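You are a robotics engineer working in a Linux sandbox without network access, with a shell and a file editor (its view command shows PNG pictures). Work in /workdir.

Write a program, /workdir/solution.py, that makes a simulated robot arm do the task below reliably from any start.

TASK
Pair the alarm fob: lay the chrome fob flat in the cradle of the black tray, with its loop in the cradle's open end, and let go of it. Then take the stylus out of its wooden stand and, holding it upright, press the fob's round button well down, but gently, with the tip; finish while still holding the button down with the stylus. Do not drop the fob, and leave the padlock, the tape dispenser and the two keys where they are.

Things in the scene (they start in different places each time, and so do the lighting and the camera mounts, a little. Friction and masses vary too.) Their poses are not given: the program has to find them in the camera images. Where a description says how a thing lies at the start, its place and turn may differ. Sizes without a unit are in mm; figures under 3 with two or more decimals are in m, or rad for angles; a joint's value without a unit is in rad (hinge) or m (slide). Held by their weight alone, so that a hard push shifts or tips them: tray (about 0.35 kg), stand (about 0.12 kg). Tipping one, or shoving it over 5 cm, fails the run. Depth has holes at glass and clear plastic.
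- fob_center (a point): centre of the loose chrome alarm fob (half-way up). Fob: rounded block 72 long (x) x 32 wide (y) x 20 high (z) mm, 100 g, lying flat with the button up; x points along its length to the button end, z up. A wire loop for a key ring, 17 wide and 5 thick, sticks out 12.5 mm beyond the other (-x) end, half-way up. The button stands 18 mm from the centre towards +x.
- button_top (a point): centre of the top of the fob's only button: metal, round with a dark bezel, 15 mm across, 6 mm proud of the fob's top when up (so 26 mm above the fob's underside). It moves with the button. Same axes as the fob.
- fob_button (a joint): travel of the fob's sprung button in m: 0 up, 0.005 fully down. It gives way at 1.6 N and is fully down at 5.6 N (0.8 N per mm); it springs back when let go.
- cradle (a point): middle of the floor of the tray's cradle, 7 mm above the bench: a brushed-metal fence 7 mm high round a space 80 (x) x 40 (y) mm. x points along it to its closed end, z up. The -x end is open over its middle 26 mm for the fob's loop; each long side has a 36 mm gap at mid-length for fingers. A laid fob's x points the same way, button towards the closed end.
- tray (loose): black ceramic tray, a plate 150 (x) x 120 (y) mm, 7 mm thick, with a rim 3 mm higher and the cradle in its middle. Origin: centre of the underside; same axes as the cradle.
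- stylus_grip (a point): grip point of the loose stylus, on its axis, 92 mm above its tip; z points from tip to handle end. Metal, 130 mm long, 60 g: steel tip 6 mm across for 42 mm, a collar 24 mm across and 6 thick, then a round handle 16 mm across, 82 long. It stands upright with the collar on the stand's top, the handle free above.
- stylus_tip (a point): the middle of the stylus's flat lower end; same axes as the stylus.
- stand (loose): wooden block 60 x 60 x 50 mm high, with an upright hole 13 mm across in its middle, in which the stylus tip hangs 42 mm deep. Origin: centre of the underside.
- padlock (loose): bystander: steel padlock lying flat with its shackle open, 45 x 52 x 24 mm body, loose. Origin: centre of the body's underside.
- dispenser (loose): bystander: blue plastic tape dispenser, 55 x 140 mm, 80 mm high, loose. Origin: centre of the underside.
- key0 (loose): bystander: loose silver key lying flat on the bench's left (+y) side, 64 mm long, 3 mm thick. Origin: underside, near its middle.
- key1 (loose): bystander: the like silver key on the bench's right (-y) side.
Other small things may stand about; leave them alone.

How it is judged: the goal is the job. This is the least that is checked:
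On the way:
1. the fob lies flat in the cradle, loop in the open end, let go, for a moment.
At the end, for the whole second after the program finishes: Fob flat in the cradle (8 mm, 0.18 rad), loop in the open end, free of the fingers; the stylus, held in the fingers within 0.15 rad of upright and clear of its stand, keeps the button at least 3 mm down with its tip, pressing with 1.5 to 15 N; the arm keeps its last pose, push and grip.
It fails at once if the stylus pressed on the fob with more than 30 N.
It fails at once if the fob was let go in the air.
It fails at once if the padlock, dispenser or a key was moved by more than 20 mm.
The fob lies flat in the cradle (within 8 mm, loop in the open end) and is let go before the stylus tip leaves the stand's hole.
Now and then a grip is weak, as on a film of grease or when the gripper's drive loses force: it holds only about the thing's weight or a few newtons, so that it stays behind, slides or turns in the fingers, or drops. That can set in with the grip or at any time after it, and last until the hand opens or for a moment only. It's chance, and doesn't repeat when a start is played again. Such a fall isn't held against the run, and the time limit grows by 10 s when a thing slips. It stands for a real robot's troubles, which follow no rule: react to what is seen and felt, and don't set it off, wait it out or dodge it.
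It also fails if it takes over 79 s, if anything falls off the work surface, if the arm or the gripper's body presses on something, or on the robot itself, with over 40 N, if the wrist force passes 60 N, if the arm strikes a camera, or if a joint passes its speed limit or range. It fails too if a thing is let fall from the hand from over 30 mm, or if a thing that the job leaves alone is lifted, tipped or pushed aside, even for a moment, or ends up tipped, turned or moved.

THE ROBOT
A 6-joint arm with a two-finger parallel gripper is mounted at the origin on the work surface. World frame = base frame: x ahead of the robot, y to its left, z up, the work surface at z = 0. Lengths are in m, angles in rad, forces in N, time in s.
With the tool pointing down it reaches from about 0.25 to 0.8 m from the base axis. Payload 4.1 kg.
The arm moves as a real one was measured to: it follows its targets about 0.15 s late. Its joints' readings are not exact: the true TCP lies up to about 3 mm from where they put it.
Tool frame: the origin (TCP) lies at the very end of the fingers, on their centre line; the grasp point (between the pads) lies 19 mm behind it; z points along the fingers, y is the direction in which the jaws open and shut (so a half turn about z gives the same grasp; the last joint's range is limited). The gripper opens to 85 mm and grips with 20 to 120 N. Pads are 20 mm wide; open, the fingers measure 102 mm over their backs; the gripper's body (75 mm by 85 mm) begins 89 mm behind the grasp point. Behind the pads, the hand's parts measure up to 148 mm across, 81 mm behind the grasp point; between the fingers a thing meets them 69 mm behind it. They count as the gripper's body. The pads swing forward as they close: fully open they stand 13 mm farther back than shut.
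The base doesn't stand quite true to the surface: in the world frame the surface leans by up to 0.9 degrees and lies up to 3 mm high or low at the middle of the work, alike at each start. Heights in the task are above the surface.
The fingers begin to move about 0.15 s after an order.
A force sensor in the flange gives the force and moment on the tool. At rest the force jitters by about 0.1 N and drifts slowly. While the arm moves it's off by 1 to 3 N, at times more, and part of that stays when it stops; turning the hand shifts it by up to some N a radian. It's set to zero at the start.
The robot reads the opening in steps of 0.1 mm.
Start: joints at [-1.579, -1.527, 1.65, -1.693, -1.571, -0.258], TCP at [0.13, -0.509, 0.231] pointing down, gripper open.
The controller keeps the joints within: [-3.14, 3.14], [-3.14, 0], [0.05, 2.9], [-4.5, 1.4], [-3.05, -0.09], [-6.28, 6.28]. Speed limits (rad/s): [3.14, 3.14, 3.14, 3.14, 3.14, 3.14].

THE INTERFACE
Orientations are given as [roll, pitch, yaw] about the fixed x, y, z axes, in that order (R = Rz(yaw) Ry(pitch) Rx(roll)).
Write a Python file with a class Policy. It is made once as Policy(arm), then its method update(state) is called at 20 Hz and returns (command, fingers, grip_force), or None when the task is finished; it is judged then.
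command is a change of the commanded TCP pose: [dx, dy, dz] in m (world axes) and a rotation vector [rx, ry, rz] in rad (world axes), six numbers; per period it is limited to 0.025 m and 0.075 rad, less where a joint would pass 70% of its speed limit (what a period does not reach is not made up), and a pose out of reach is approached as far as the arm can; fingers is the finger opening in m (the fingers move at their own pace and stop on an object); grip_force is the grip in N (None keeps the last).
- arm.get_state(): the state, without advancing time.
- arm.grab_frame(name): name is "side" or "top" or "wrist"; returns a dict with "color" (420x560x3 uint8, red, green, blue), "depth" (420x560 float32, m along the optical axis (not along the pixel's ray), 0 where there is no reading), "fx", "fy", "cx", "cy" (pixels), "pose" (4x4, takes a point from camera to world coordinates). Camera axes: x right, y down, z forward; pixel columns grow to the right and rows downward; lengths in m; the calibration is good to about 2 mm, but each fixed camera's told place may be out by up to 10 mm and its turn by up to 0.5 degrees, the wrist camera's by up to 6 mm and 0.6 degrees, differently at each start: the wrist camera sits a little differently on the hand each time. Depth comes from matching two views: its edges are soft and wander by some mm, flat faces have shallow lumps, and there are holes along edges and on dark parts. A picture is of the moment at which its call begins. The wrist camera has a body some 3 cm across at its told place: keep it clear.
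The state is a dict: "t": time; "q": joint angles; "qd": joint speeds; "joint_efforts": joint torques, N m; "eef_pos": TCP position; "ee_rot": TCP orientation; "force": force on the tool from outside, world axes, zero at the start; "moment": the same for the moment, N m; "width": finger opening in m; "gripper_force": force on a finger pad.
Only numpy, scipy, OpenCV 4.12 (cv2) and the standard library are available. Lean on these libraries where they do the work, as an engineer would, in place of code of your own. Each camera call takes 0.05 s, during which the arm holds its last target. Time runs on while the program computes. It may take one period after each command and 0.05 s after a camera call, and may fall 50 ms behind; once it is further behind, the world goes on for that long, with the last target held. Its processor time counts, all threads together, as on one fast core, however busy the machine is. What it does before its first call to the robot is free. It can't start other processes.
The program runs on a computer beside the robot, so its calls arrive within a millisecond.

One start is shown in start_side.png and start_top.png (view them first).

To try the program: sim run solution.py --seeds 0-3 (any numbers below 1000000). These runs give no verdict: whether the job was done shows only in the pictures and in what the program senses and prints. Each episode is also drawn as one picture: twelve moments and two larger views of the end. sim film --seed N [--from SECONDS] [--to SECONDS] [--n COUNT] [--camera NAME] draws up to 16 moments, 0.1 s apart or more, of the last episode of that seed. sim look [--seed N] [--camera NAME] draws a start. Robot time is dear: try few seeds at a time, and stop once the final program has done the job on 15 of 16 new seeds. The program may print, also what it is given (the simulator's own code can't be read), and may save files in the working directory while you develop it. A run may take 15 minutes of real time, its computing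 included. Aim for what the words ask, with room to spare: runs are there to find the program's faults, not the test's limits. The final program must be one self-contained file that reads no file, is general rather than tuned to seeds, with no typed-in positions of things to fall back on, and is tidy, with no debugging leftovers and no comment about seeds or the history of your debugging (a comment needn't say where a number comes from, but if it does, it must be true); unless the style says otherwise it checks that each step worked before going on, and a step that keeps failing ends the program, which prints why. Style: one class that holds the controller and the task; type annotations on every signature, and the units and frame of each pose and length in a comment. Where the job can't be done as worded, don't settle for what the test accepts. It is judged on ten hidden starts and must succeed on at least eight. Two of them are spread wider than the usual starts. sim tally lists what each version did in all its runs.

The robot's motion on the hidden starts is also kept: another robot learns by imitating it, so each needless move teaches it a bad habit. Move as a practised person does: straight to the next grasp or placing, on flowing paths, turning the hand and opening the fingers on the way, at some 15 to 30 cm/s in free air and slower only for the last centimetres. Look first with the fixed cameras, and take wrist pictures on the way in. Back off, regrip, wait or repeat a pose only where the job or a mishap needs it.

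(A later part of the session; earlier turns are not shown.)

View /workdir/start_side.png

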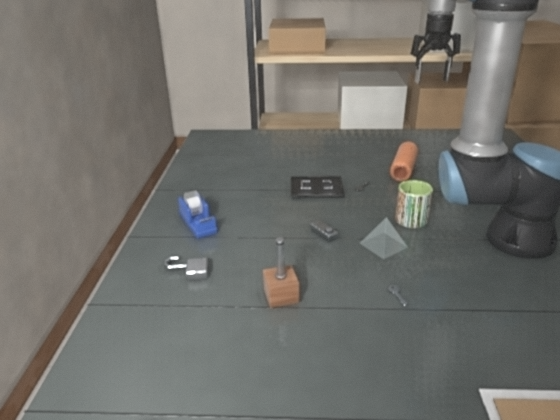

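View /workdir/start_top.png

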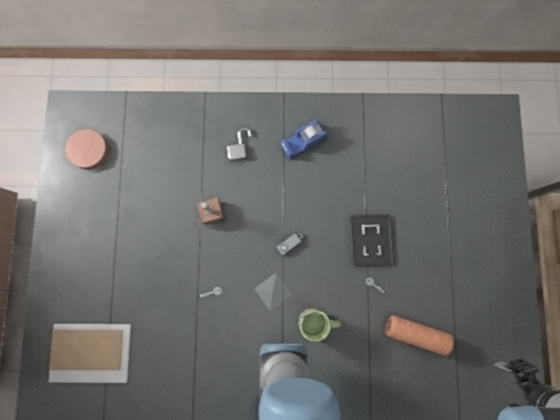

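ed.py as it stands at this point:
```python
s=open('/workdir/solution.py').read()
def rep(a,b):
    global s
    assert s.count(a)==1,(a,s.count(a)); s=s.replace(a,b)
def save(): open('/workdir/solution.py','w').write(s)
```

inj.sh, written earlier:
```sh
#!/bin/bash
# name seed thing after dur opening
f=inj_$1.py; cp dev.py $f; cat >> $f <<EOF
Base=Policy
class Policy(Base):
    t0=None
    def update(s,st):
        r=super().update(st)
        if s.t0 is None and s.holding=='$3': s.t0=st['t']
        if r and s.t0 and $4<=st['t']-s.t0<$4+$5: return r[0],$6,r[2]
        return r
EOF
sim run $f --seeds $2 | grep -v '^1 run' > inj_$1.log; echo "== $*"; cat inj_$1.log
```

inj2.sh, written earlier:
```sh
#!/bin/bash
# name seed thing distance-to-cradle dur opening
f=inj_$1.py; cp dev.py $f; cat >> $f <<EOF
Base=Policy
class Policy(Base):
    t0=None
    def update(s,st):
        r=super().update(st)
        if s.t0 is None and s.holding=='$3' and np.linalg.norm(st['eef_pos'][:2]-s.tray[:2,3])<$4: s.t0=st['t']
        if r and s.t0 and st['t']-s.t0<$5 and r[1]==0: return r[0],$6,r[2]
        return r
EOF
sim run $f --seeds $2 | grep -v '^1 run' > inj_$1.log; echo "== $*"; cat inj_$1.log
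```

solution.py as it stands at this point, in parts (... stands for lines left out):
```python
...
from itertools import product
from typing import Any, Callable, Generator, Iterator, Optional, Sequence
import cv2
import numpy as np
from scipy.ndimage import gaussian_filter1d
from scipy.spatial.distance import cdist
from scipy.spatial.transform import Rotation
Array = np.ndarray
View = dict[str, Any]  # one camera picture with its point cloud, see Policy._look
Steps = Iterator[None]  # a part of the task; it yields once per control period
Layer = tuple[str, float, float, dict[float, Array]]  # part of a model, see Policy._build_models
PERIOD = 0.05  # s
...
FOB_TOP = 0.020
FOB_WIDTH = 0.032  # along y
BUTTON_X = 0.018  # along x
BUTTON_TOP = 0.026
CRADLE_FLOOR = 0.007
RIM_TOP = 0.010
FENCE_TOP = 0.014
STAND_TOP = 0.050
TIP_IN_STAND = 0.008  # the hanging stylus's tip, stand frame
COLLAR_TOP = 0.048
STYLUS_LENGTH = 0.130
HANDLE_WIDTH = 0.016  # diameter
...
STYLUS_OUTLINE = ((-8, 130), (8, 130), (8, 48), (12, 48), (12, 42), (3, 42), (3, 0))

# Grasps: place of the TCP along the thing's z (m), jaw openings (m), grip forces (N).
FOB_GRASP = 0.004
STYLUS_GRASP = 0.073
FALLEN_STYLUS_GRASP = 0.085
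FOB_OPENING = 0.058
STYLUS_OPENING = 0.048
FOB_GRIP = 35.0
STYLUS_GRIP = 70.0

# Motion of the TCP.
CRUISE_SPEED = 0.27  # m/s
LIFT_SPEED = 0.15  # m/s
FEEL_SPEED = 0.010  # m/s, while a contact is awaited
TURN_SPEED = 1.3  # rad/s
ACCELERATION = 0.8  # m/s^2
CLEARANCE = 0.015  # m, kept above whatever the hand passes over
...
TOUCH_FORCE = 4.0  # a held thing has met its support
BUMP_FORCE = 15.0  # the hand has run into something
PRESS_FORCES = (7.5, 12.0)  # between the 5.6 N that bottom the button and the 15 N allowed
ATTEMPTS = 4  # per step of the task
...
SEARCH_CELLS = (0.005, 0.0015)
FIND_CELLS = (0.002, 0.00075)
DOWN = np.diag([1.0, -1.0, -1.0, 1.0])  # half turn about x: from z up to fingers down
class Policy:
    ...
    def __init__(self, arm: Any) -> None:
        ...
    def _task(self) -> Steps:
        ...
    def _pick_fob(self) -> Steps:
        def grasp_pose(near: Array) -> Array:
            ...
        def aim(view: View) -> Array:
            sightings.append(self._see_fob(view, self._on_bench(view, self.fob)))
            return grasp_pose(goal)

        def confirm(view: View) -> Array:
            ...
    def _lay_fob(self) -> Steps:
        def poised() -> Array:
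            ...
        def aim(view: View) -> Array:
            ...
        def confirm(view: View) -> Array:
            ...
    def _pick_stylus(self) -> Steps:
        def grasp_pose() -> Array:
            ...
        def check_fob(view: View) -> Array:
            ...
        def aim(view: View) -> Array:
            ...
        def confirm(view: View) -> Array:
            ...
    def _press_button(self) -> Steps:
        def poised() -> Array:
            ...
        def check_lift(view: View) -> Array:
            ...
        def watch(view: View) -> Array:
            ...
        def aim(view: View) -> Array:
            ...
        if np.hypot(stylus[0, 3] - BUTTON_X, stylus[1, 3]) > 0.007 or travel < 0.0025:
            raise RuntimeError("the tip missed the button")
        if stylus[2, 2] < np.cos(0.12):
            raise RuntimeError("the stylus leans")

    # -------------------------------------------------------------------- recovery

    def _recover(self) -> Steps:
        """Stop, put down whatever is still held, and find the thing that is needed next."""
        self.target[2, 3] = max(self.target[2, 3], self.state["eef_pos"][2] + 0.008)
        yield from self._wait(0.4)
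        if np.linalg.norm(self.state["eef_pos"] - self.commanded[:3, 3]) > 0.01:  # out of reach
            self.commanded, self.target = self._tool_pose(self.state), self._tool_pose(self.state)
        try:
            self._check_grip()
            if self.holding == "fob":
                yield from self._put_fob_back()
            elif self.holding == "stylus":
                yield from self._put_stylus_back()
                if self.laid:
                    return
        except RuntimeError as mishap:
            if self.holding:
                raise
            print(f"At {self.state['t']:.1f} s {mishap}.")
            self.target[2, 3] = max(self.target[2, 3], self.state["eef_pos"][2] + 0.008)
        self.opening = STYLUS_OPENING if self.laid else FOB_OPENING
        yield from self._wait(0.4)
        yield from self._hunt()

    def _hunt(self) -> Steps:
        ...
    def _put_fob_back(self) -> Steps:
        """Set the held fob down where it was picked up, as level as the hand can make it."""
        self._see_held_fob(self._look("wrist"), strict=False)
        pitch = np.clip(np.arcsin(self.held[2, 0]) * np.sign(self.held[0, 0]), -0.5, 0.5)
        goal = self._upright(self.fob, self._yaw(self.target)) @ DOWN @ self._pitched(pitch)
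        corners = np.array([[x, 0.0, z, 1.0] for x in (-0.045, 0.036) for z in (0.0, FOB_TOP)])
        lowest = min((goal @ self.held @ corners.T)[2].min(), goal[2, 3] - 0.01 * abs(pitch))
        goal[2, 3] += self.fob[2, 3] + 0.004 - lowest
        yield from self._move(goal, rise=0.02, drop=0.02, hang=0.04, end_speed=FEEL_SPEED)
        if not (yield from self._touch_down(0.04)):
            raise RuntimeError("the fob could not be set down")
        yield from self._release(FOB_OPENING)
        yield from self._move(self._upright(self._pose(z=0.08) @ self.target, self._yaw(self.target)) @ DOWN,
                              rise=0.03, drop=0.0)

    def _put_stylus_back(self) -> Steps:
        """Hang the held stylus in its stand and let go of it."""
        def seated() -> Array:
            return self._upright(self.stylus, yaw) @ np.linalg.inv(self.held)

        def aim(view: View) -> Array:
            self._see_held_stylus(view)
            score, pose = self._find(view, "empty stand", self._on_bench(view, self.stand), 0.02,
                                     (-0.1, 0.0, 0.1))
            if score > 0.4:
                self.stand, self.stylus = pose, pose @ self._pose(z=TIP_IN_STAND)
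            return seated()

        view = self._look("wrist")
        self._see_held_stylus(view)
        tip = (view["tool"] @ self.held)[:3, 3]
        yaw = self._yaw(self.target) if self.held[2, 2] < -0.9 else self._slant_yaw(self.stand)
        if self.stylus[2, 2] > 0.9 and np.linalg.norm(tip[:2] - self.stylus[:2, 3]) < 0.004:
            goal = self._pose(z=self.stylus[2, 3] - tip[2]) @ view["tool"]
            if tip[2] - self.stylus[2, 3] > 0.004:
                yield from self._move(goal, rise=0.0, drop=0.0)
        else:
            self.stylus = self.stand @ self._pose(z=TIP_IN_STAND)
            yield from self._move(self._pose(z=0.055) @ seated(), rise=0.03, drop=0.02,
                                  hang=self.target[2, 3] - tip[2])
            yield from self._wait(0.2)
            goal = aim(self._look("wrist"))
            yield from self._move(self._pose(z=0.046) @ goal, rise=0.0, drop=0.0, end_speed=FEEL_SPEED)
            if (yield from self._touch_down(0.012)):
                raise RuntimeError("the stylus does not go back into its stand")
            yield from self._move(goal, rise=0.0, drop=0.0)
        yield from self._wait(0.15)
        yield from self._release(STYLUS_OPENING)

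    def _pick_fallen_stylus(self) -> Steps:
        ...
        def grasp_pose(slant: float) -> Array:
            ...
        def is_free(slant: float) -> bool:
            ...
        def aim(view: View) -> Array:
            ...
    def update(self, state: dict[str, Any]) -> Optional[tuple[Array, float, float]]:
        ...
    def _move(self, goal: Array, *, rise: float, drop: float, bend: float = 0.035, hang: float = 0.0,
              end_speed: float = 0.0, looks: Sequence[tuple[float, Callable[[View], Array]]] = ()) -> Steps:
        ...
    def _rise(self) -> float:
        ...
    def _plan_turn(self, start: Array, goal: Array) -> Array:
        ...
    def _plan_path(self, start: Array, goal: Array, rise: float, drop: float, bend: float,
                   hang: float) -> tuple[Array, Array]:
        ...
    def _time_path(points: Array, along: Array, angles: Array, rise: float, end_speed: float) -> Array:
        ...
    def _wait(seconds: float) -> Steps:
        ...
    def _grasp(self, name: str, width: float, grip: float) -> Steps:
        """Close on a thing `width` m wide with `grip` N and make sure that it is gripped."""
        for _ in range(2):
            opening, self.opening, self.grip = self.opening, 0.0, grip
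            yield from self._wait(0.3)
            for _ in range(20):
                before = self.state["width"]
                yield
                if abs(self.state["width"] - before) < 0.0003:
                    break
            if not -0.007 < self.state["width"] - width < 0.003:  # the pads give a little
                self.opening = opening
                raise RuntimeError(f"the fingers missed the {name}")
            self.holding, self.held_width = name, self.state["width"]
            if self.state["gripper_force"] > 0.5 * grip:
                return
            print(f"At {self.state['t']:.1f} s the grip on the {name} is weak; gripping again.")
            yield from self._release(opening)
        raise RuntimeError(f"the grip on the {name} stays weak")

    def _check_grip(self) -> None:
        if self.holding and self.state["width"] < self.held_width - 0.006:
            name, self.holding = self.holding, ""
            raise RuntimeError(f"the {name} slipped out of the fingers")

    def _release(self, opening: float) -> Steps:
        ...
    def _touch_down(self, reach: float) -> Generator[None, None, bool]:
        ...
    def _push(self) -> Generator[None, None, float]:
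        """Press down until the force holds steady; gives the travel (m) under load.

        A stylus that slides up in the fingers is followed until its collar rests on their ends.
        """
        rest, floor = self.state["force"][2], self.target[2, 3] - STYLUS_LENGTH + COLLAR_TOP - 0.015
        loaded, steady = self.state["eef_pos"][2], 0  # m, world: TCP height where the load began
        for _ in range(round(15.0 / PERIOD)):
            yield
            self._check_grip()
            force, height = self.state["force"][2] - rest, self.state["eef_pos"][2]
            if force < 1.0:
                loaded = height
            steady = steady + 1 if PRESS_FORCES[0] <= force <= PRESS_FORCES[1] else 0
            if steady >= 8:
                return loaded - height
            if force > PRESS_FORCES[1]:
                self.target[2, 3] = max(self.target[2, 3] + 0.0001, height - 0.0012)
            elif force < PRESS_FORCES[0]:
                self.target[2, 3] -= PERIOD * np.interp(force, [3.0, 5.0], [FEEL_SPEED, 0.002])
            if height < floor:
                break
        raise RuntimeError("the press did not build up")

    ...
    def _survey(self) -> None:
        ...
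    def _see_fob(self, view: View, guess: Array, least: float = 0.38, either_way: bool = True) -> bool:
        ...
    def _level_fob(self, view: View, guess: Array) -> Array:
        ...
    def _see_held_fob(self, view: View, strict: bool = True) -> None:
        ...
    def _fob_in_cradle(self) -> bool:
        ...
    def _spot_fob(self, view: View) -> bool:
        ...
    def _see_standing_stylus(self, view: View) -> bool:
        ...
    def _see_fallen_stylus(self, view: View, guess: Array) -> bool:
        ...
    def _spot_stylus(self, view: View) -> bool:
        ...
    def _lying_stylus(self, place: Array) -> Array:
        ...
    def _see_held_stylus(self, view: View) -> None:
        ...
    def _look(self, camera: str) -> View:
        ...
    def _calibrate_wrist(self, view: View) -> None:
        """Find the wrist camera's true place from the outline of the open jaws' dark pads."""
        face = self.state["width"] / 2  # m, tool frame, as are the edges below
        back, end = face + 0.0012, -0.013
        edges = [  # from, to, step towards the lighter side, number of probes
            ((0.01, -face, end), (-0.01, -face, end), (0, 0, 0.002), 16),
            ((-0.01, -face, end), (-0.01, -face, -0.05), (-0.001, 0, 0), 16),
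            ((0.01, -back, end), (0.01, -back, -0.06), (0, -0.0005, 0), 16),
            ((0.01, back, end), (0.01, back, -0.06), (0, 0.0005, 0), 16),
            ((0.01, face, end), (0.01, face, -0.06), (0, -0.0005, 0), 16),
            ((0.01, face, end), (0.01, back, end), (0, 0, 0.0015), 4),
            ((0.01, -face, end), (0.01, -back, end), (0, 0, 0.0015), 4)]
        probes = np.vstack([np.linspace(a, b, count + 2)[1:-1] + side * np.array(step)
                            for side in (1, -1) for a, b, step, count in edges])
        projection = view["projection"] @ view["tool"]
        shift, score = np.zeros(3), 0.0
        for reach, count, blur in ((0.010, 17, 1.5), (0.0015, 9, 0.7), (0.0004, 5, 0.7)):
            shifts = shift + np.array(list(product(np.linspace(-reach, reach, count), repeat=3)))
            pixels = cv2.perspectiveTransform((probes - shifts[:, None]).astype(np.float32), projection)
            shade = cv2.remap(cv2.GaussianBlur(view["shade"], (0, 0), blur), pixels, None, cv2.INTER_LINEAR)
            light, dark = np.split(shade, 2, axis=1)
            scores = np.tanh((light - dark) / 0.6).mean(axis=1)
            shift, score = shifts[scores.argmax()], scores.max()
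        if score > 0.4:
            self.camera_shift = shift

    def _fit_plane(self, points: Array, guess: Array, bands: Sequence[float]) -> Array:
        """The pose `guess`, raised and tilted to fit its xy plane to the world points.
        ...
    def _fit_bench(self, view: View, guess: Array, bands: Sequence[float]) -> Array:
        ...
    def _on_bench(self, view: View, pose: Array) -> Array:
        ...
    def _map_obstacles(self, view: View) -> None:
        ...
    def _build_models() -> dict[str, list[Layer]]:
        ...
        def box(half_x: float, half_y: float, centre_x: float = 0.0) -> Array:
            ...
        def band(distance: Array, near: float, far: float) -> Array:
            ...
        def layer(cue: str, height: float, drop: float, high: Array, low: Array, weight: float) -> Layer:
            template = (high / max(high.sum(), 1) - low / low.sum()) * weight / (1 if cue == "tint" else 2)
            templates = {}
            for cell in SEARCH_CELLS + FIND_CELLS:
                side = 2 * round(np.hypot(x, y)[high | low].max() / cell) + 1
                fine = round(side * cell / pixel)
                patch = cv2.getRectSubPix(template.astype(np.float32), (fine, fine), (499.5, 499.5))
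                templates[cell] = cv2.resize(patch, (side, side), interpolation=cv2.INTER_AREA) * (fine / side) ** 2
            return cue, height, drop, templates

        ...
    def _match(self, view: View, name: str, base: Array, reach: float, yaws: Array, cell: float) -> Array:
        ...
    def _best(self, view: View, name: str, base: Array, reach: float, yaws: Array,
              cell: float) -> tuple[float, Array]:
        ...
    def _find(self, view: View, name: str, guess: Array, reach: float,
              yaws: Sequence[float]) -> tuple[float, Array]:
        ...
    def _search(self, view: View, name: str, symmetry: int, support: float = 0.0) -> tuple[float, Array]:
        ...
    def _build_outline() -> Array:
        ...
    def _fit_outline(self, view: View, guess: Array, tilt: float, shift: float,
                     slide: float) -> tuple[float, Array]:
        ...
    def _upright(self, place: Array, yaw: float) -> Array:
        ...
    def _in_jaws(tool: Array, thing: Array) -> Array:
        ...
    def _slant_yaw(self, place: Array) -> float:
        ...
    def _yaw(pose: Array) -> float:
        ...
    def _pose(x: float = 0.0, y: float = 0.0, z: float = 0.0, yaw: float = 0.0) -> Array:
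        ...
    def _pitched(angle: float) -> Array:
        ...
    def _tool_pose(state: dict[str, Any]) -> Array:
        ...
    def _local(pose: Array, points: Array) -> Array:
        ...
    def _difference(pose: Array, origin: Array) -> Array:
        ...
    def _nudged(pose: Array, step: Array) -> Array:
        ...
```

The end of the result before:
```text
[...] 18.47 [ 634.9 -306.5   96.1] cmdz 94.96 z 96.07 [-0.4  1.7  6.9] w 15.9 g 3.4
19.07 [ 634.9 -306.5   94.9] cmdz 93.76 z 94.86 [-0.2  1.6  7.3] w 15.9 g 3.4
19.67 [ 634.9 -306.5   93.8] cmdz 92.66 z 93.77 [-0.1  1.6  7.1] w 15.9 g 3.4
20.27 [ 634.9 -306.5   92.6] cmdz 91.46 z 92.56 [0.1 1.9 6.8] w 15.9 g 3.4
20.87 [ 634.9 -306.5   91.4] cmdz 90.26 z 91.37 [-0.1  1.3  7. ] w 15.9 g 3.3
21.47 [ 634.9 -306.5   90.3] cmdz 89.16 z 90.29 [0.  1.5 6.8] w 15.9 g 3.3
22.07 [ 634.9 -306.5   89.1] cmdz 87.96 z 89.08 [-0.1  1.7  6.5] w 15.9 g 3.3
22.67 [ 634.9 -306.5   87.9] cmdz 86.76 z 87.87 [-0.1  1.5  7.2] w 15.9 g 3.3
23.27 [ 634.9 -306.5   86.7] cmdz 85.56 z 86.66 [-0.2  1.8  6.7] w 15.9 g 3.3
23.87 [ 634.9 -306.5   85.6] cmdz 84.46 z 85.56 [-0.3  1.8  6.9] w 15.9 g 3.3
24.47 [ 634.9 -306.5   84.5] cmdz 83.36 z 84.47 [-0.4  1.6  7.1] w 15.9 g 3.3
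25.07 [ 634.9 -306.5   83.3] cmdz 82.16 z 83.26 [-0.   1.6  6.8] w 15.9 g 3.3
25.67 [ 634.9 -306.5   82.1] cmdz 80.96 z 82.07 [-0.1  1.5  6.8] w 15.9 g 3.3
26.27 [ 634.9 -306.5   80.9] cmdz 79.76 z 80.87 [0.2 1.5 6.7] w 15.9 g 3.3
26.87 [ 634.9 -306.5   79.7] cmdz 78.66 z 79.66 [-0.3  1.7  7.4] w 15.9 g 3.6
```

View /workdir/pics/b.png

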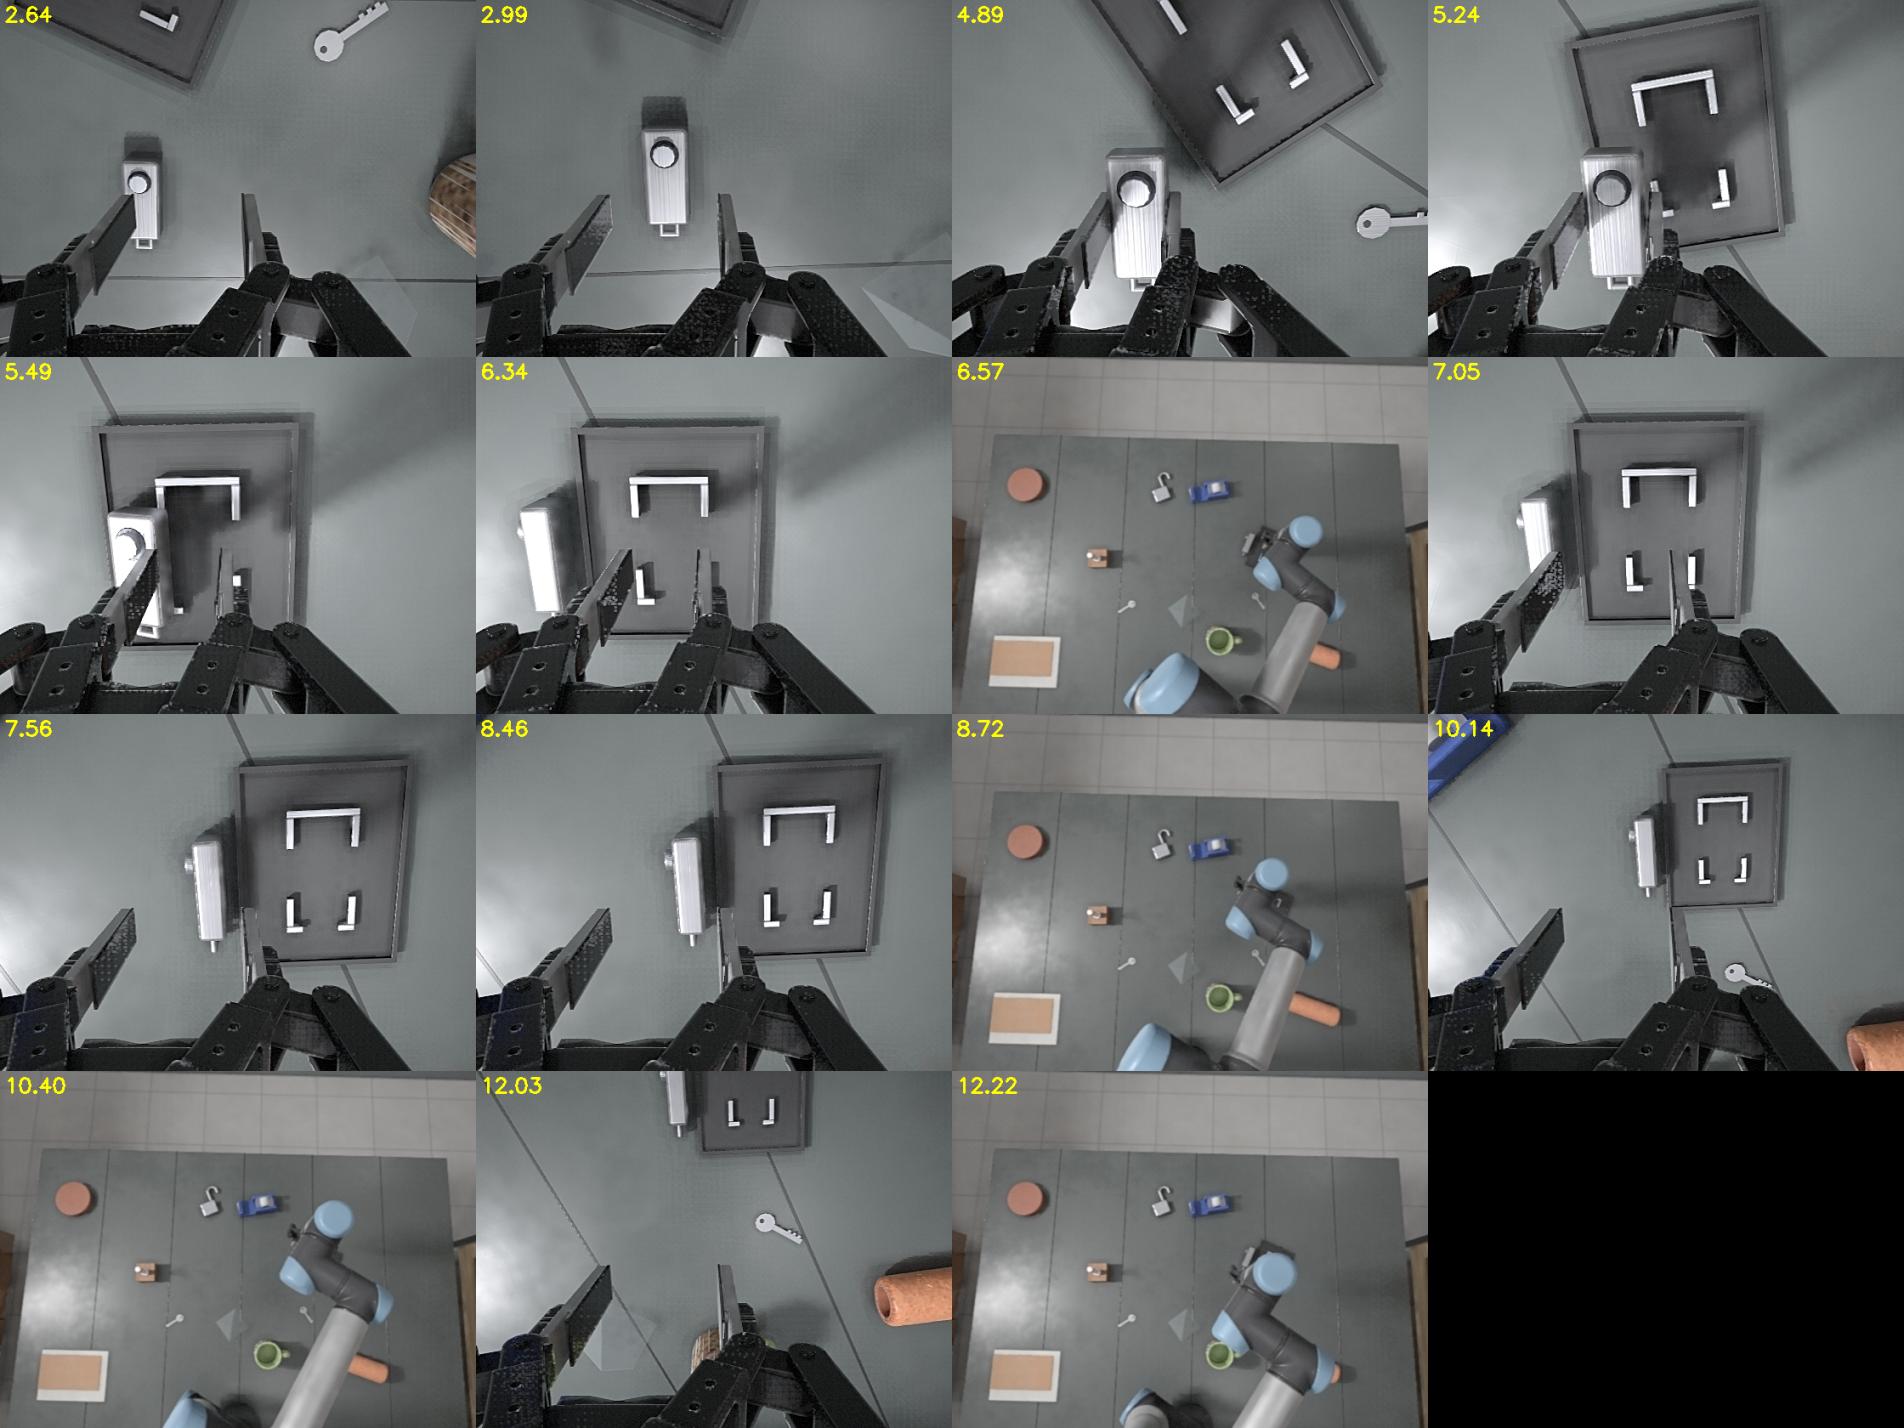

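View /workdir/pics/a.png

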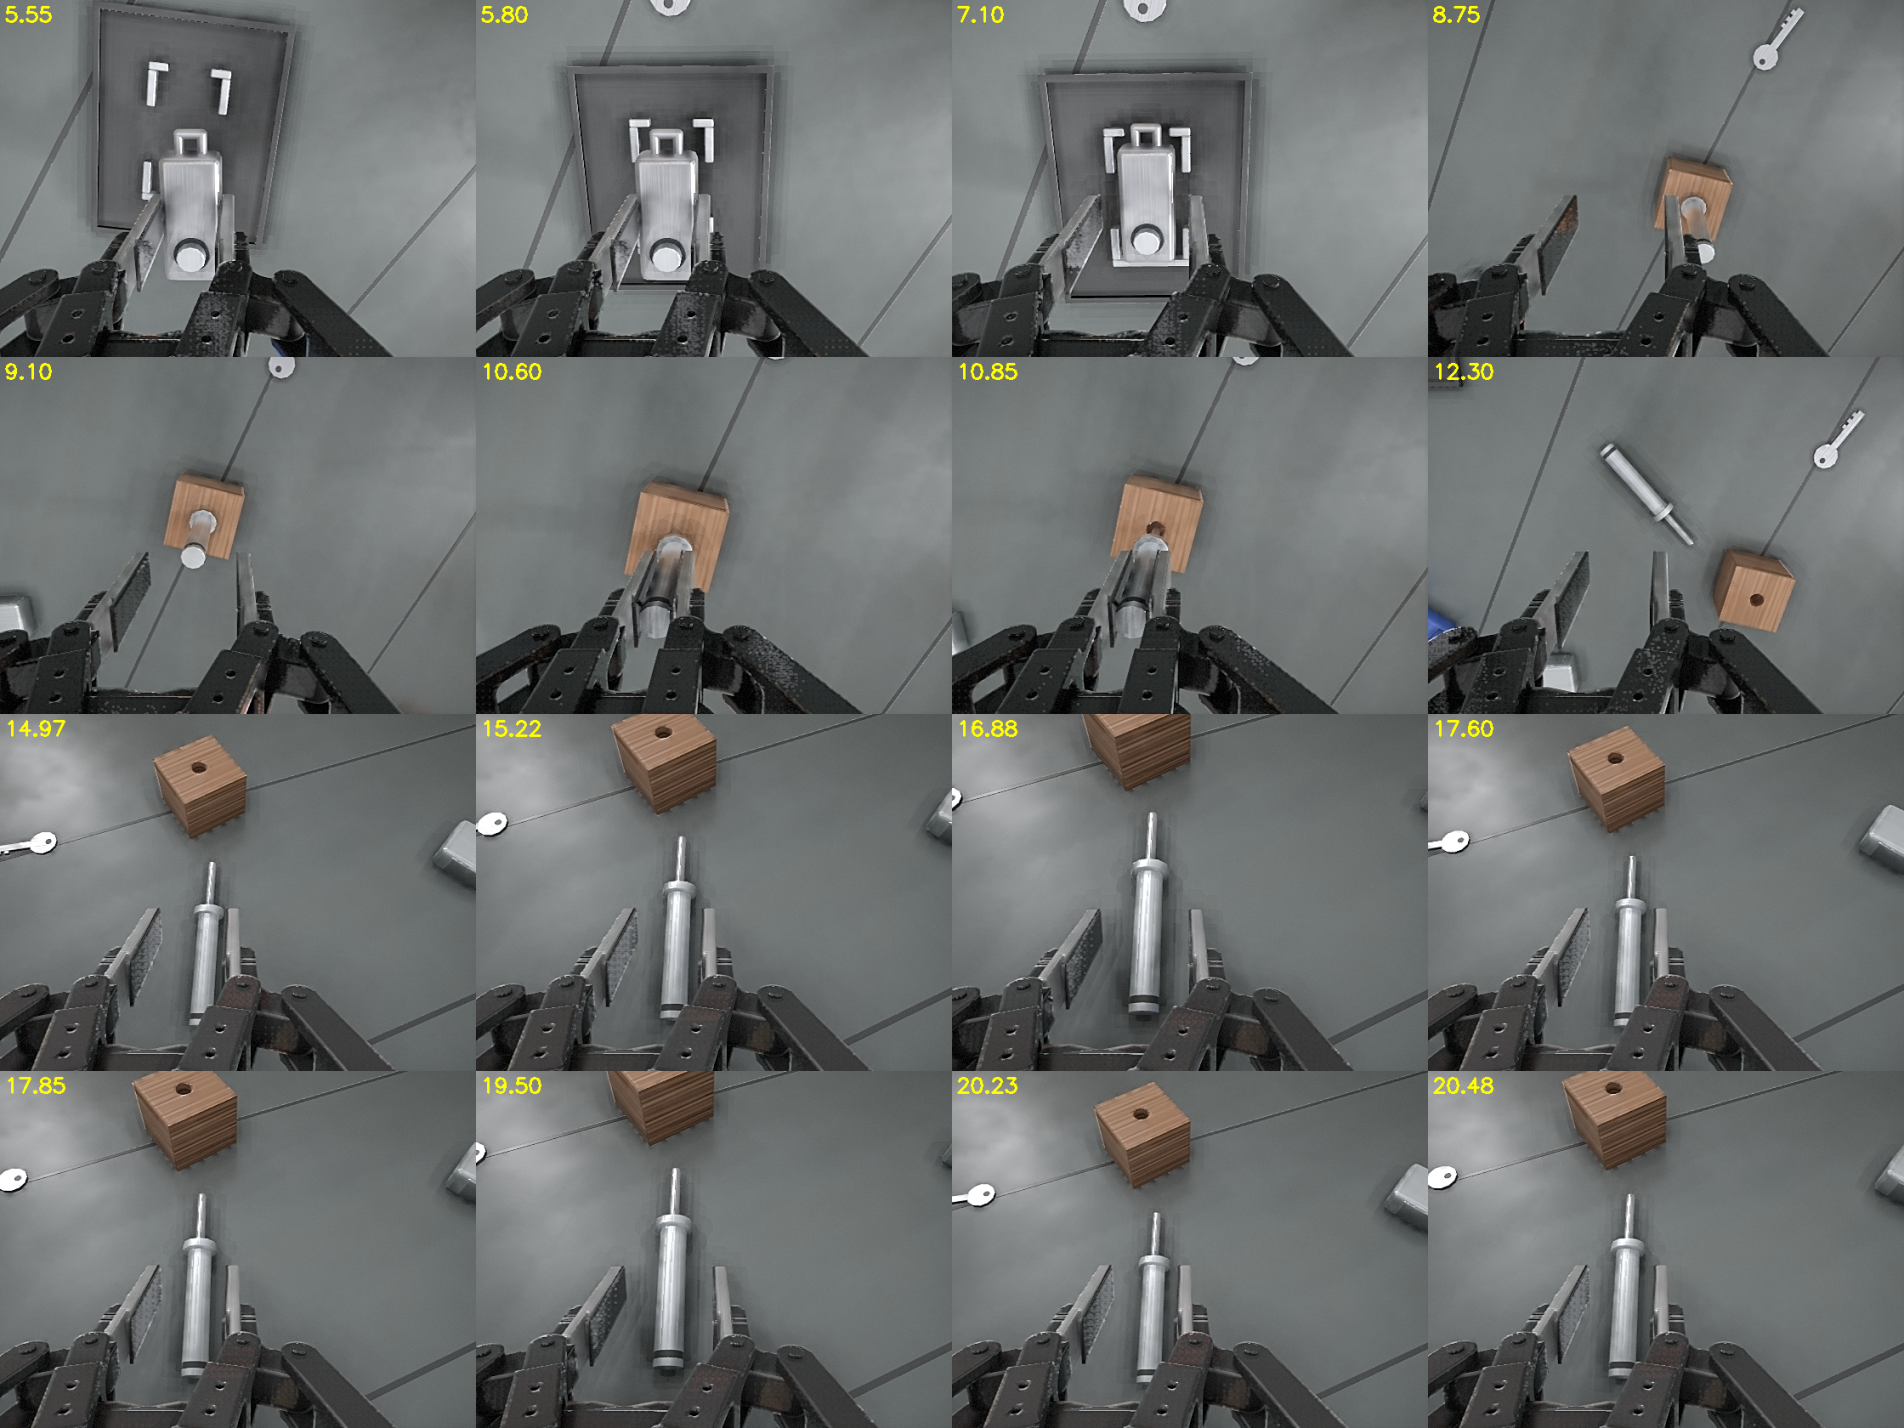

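```bash
cd /workdir; python3 - <<'E'
from ed import *
rep('''if not -0.007 < self.state["width"] - width < 0.003:  # the pads give a little''','''if not min(0.7 * width, width - 0.011) < self.state["width"] < width + 0.003:  # the pads give''')
rep('''self.state["width"] < self.held_width - 0.006:''','''self.state["width"] < max(self.held_width - 0.006, self.held_width / 2):''')
rep("round(15.0 / PERIOD)","round(25.0 / PERIOD)")
rep("FOB_GRIP = 35.0","FOB_GRIP = 30.0");rep("STYLUS_GRIP = 70.0","STYLUS_GRIP = 60.0")
rep('''            sightings.append(self._see_fob(view, self._on_bench(view, self.fob)))
''','''            sightings.append(self._see_fob(view, self._on_bench(view, self.fob)))
            self.tray = self._on_bench(view, self.tray)
''')
rep('''            self.camera_shift = shift
''','''            self.camera_shift = shift
        else:
            print("The pads are not to be seen; using the wrist camera's told place.")
''')
rep('''    def _recover(self) -> Steps:
        """Stop, put down whatever is still held, and find the thing that is needed next."""
        self.target[2, 3] = max(self.target[2, 3], self.state["eef_pos"][2] + 0.008)
''','''    def _stop_sinking(self) -> None:
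        """Brake a descent, or back off a contact, by aiming at least 8 mm above the hand."""
        self.target[2, 3] = max(self.target[2, 3], self.state["eef_pos"][2] + 0.008)

    def _recover(self) -> Steps:
        """Stop, put down whatever is still held, and find the thing that is needed next."""
        self._stop_sinking()
''')
rep('''{mishap}.")
            self.target[2, 3] = max(self.target[2, 3], self.state["eef_pos"][2] + 0.008)
''','''{mishap}.")
            self._stop_sinking()
''')
rep('''        def seated() -> Array:
            return self._upright(self.stylus, yaw) @ np.linalg.inv(self.held)

        def aim(view: View) -> Array:
            self._see_held_stylus(view)
            score, pose = self._find(view, "empty stand", self._on_bench(view, self.stand), 0.02,
                                     (-0.1, 0.0, 0.1))
            if score > 0.4:
                self.stand, self.stylus = pose, pose @ self._pose(z=TIP_IN_STAND)
            return seated()

''','''        def seated(lift: float) -> Array:
            """Tool pose that has the stylus `lift` m above its seat."""
            return self._upright(self.stylus @ self._pose(z=lift), yaw) @ np.linalg.inv(self.held)

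''')
rep('''            yield from self._move(self._pose(z=0.055) @ seated(), rise=0.03, drop=0.02,
                                  hang=self.target[2, 3] - tip[2])
            yield from self._wait(0.2)
            goal = aim(self._look("wrist"))
            yield from self._move(self._pose(z=0.046) @ goal, rise=0.0, drop=0.0, end_speed=FEEL_SPEED)
''','''            yield from self._move(seated(0.06), rise=0.03, drop=0.02, hang=self.target[2, 3] - tip[2])
            yield from self._wait(0.2)
            view = self._look("wrist")
            self._see_held_stylus(view)
            score, stand = self._find(view, "empty stand", self._on_bench(view, self.stand), 0.02,
                                      (-0.1, 0.0, 0.1))
            if score > 0.4:
                self.stand, self.stylus = stand, stand @ self._pose(z=TIP_IN_STAND)
            yield from self._move(seated(0.046), rise=0.0, drop=0.008, end_speed=FEEL_SPEED)
''')
rep('''back into its stand")
            yield from self._move(goal, rise=0.0, drop=0.0)''','''back into its stand")
            yield from self._move(seated(0.001), rise=0.0, drop=0.0)''')
rep('''        yield from self._move(self._upright(self._pose(z=0.08) @ self.target, self._yaw(self.target)) @ DOWN,
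                              rise=0.03, drop=0.0)''','''        lookout = self._upright(self._pose(z=0.08) @ self.target, self._yaw(self.target)) @ DOWN
        yield from self._move(lookout, rise=0.03, drop=0.0)''')
rep('''                templates[cell] = cv2.resize(patch, (side, side), interpolation=cv2.INTER_AREA) * (fine / side) ** 2
''','''                patch = cv2.resize(patch, (side, side), interpolation=cv2.INTER_AREA)
                templates[cell] = patch * (fine / side) ** 2
''')
save()
E
awk 'length>112{print FILENAME":"NR": "length}' solution.py
./inj.sh I 28 stylus 0.6 0.25 0.024; ./inj2.sh E 29 fob 0.07 0.12 0.04;  ./inj2.sh H 30 stylus 0.05 0.2 0.024; ./inj.sh J 31 stylus 0.25 0.12 0.019; ./inj2.sh K 32 fob 0.012 0.12 0.04
```

```text
== I 28 stylus 0.6 0.25 0.024
seed 28: ran (23.42 s, 0.37 s of it while the program computed)
  peaks (forces smoothed over 0.04 s; joint_speed as a share of its limit): {'wrist_N': 14.09, 'joint_speed': 0.36}
  printed:
    At 11.5 s the stylus slipped out of the fingers; trying again.
    travel 5.9 fob in tray [5.8, 2.4, 6.9, 0.0] tip in fob [18.2, -0.3, 19.4]
    Done: the fob is in its cradle and the stylus holds its button down.
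    rec 26 weak []
seed 28 drawn, picture: /workdir/pics/film_46_28.png
== E 29 fob 0.07 0.12 0.04
seed 29: ran (16.08 s, 0.38 s of it while the program computed)
  peaks (forces smoothed over 0.04 s; joint_speed as a share of its limit): {'wrist_N': 12.83, 'joint_speed': 0.44}
  printed:
    At 5.0 s the fob does not lie square in the fingers; trying again.
    At 5.4 s the fob slipped out of the fingers.
    travel 5.5 fob in tray [4.3, -4.8, 7.1, -0.0] tip in fob [18.5, -0.1, 19.9]
    Done: the fob is in its cradle and the stylus holds its button down.
    rec 27 weak []
seed 29 drawn, picture: /workdir/pics/film_47_29.png
== H 30 stylus 0.05 0.2 0.024
seed 30: ran (17.83 s, 0.18 s of it while the program computed)
  peaks (forces smoothed over 0.04 s; joint_speed as a share of its limit): {'wrist_N': 28.96, 'joint_speed': 0.23}
  printed:
    At 12.3 s the hand ran into something; trying again.
    Giving up: the stylus does not go back into its stand.
    rec 28 weak [(10.3, 7), (10.4, 65)]
seed 30 drawn, picture: /workdir/pics/film_48_30.png
== J 31 stylus 0.25 0.12 0.019
seed 31: ran (19.1 s, 0.25 s of it while the program computed)
  peaks (forces smoothed over 0.04 s; joint_speed as a share of its limit): {'wrist_N': 11.75, 'joint_speed': 0.41}
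  printed:
    At 10.1 s the stylus slid in the fingers as it was lifted; trying again.
    travel 5.7 fob in tray [-0.7, -1.3, 7.0, -0.0] tip in fob [18.5, 0.1, 20.2]
    Done: the fob is in its cradle and the stylus holds its button down.
    rec 29 weak [(9.8, 19), (9.8, 6), (9.8, 49), (9.9, 64)]
seed 31 drawn, picture: /workdir/pics/film_49_31.png
== K 32 fob 0.012 0.12 0.04
seed 32: ran (15.93 s, 0.18 s of it while the program computed)
  peaks (forces smoothed over 0.04 s; joint_speed as a share of its limit): {'wrist_N': 28.21, 'joint_speed': 0.52}
  printed:
    travel 5.7 fob in tray [-1.4, -0.7, 7.0, 1.2] tip in fob [18.4, 0.1, 20.1]
    Done: the fob is in its cradle and the stylus holds its button down.
    rec 30 weak []
seed 32 drawn, picture: /workdir/pics/film_50_32.png
```

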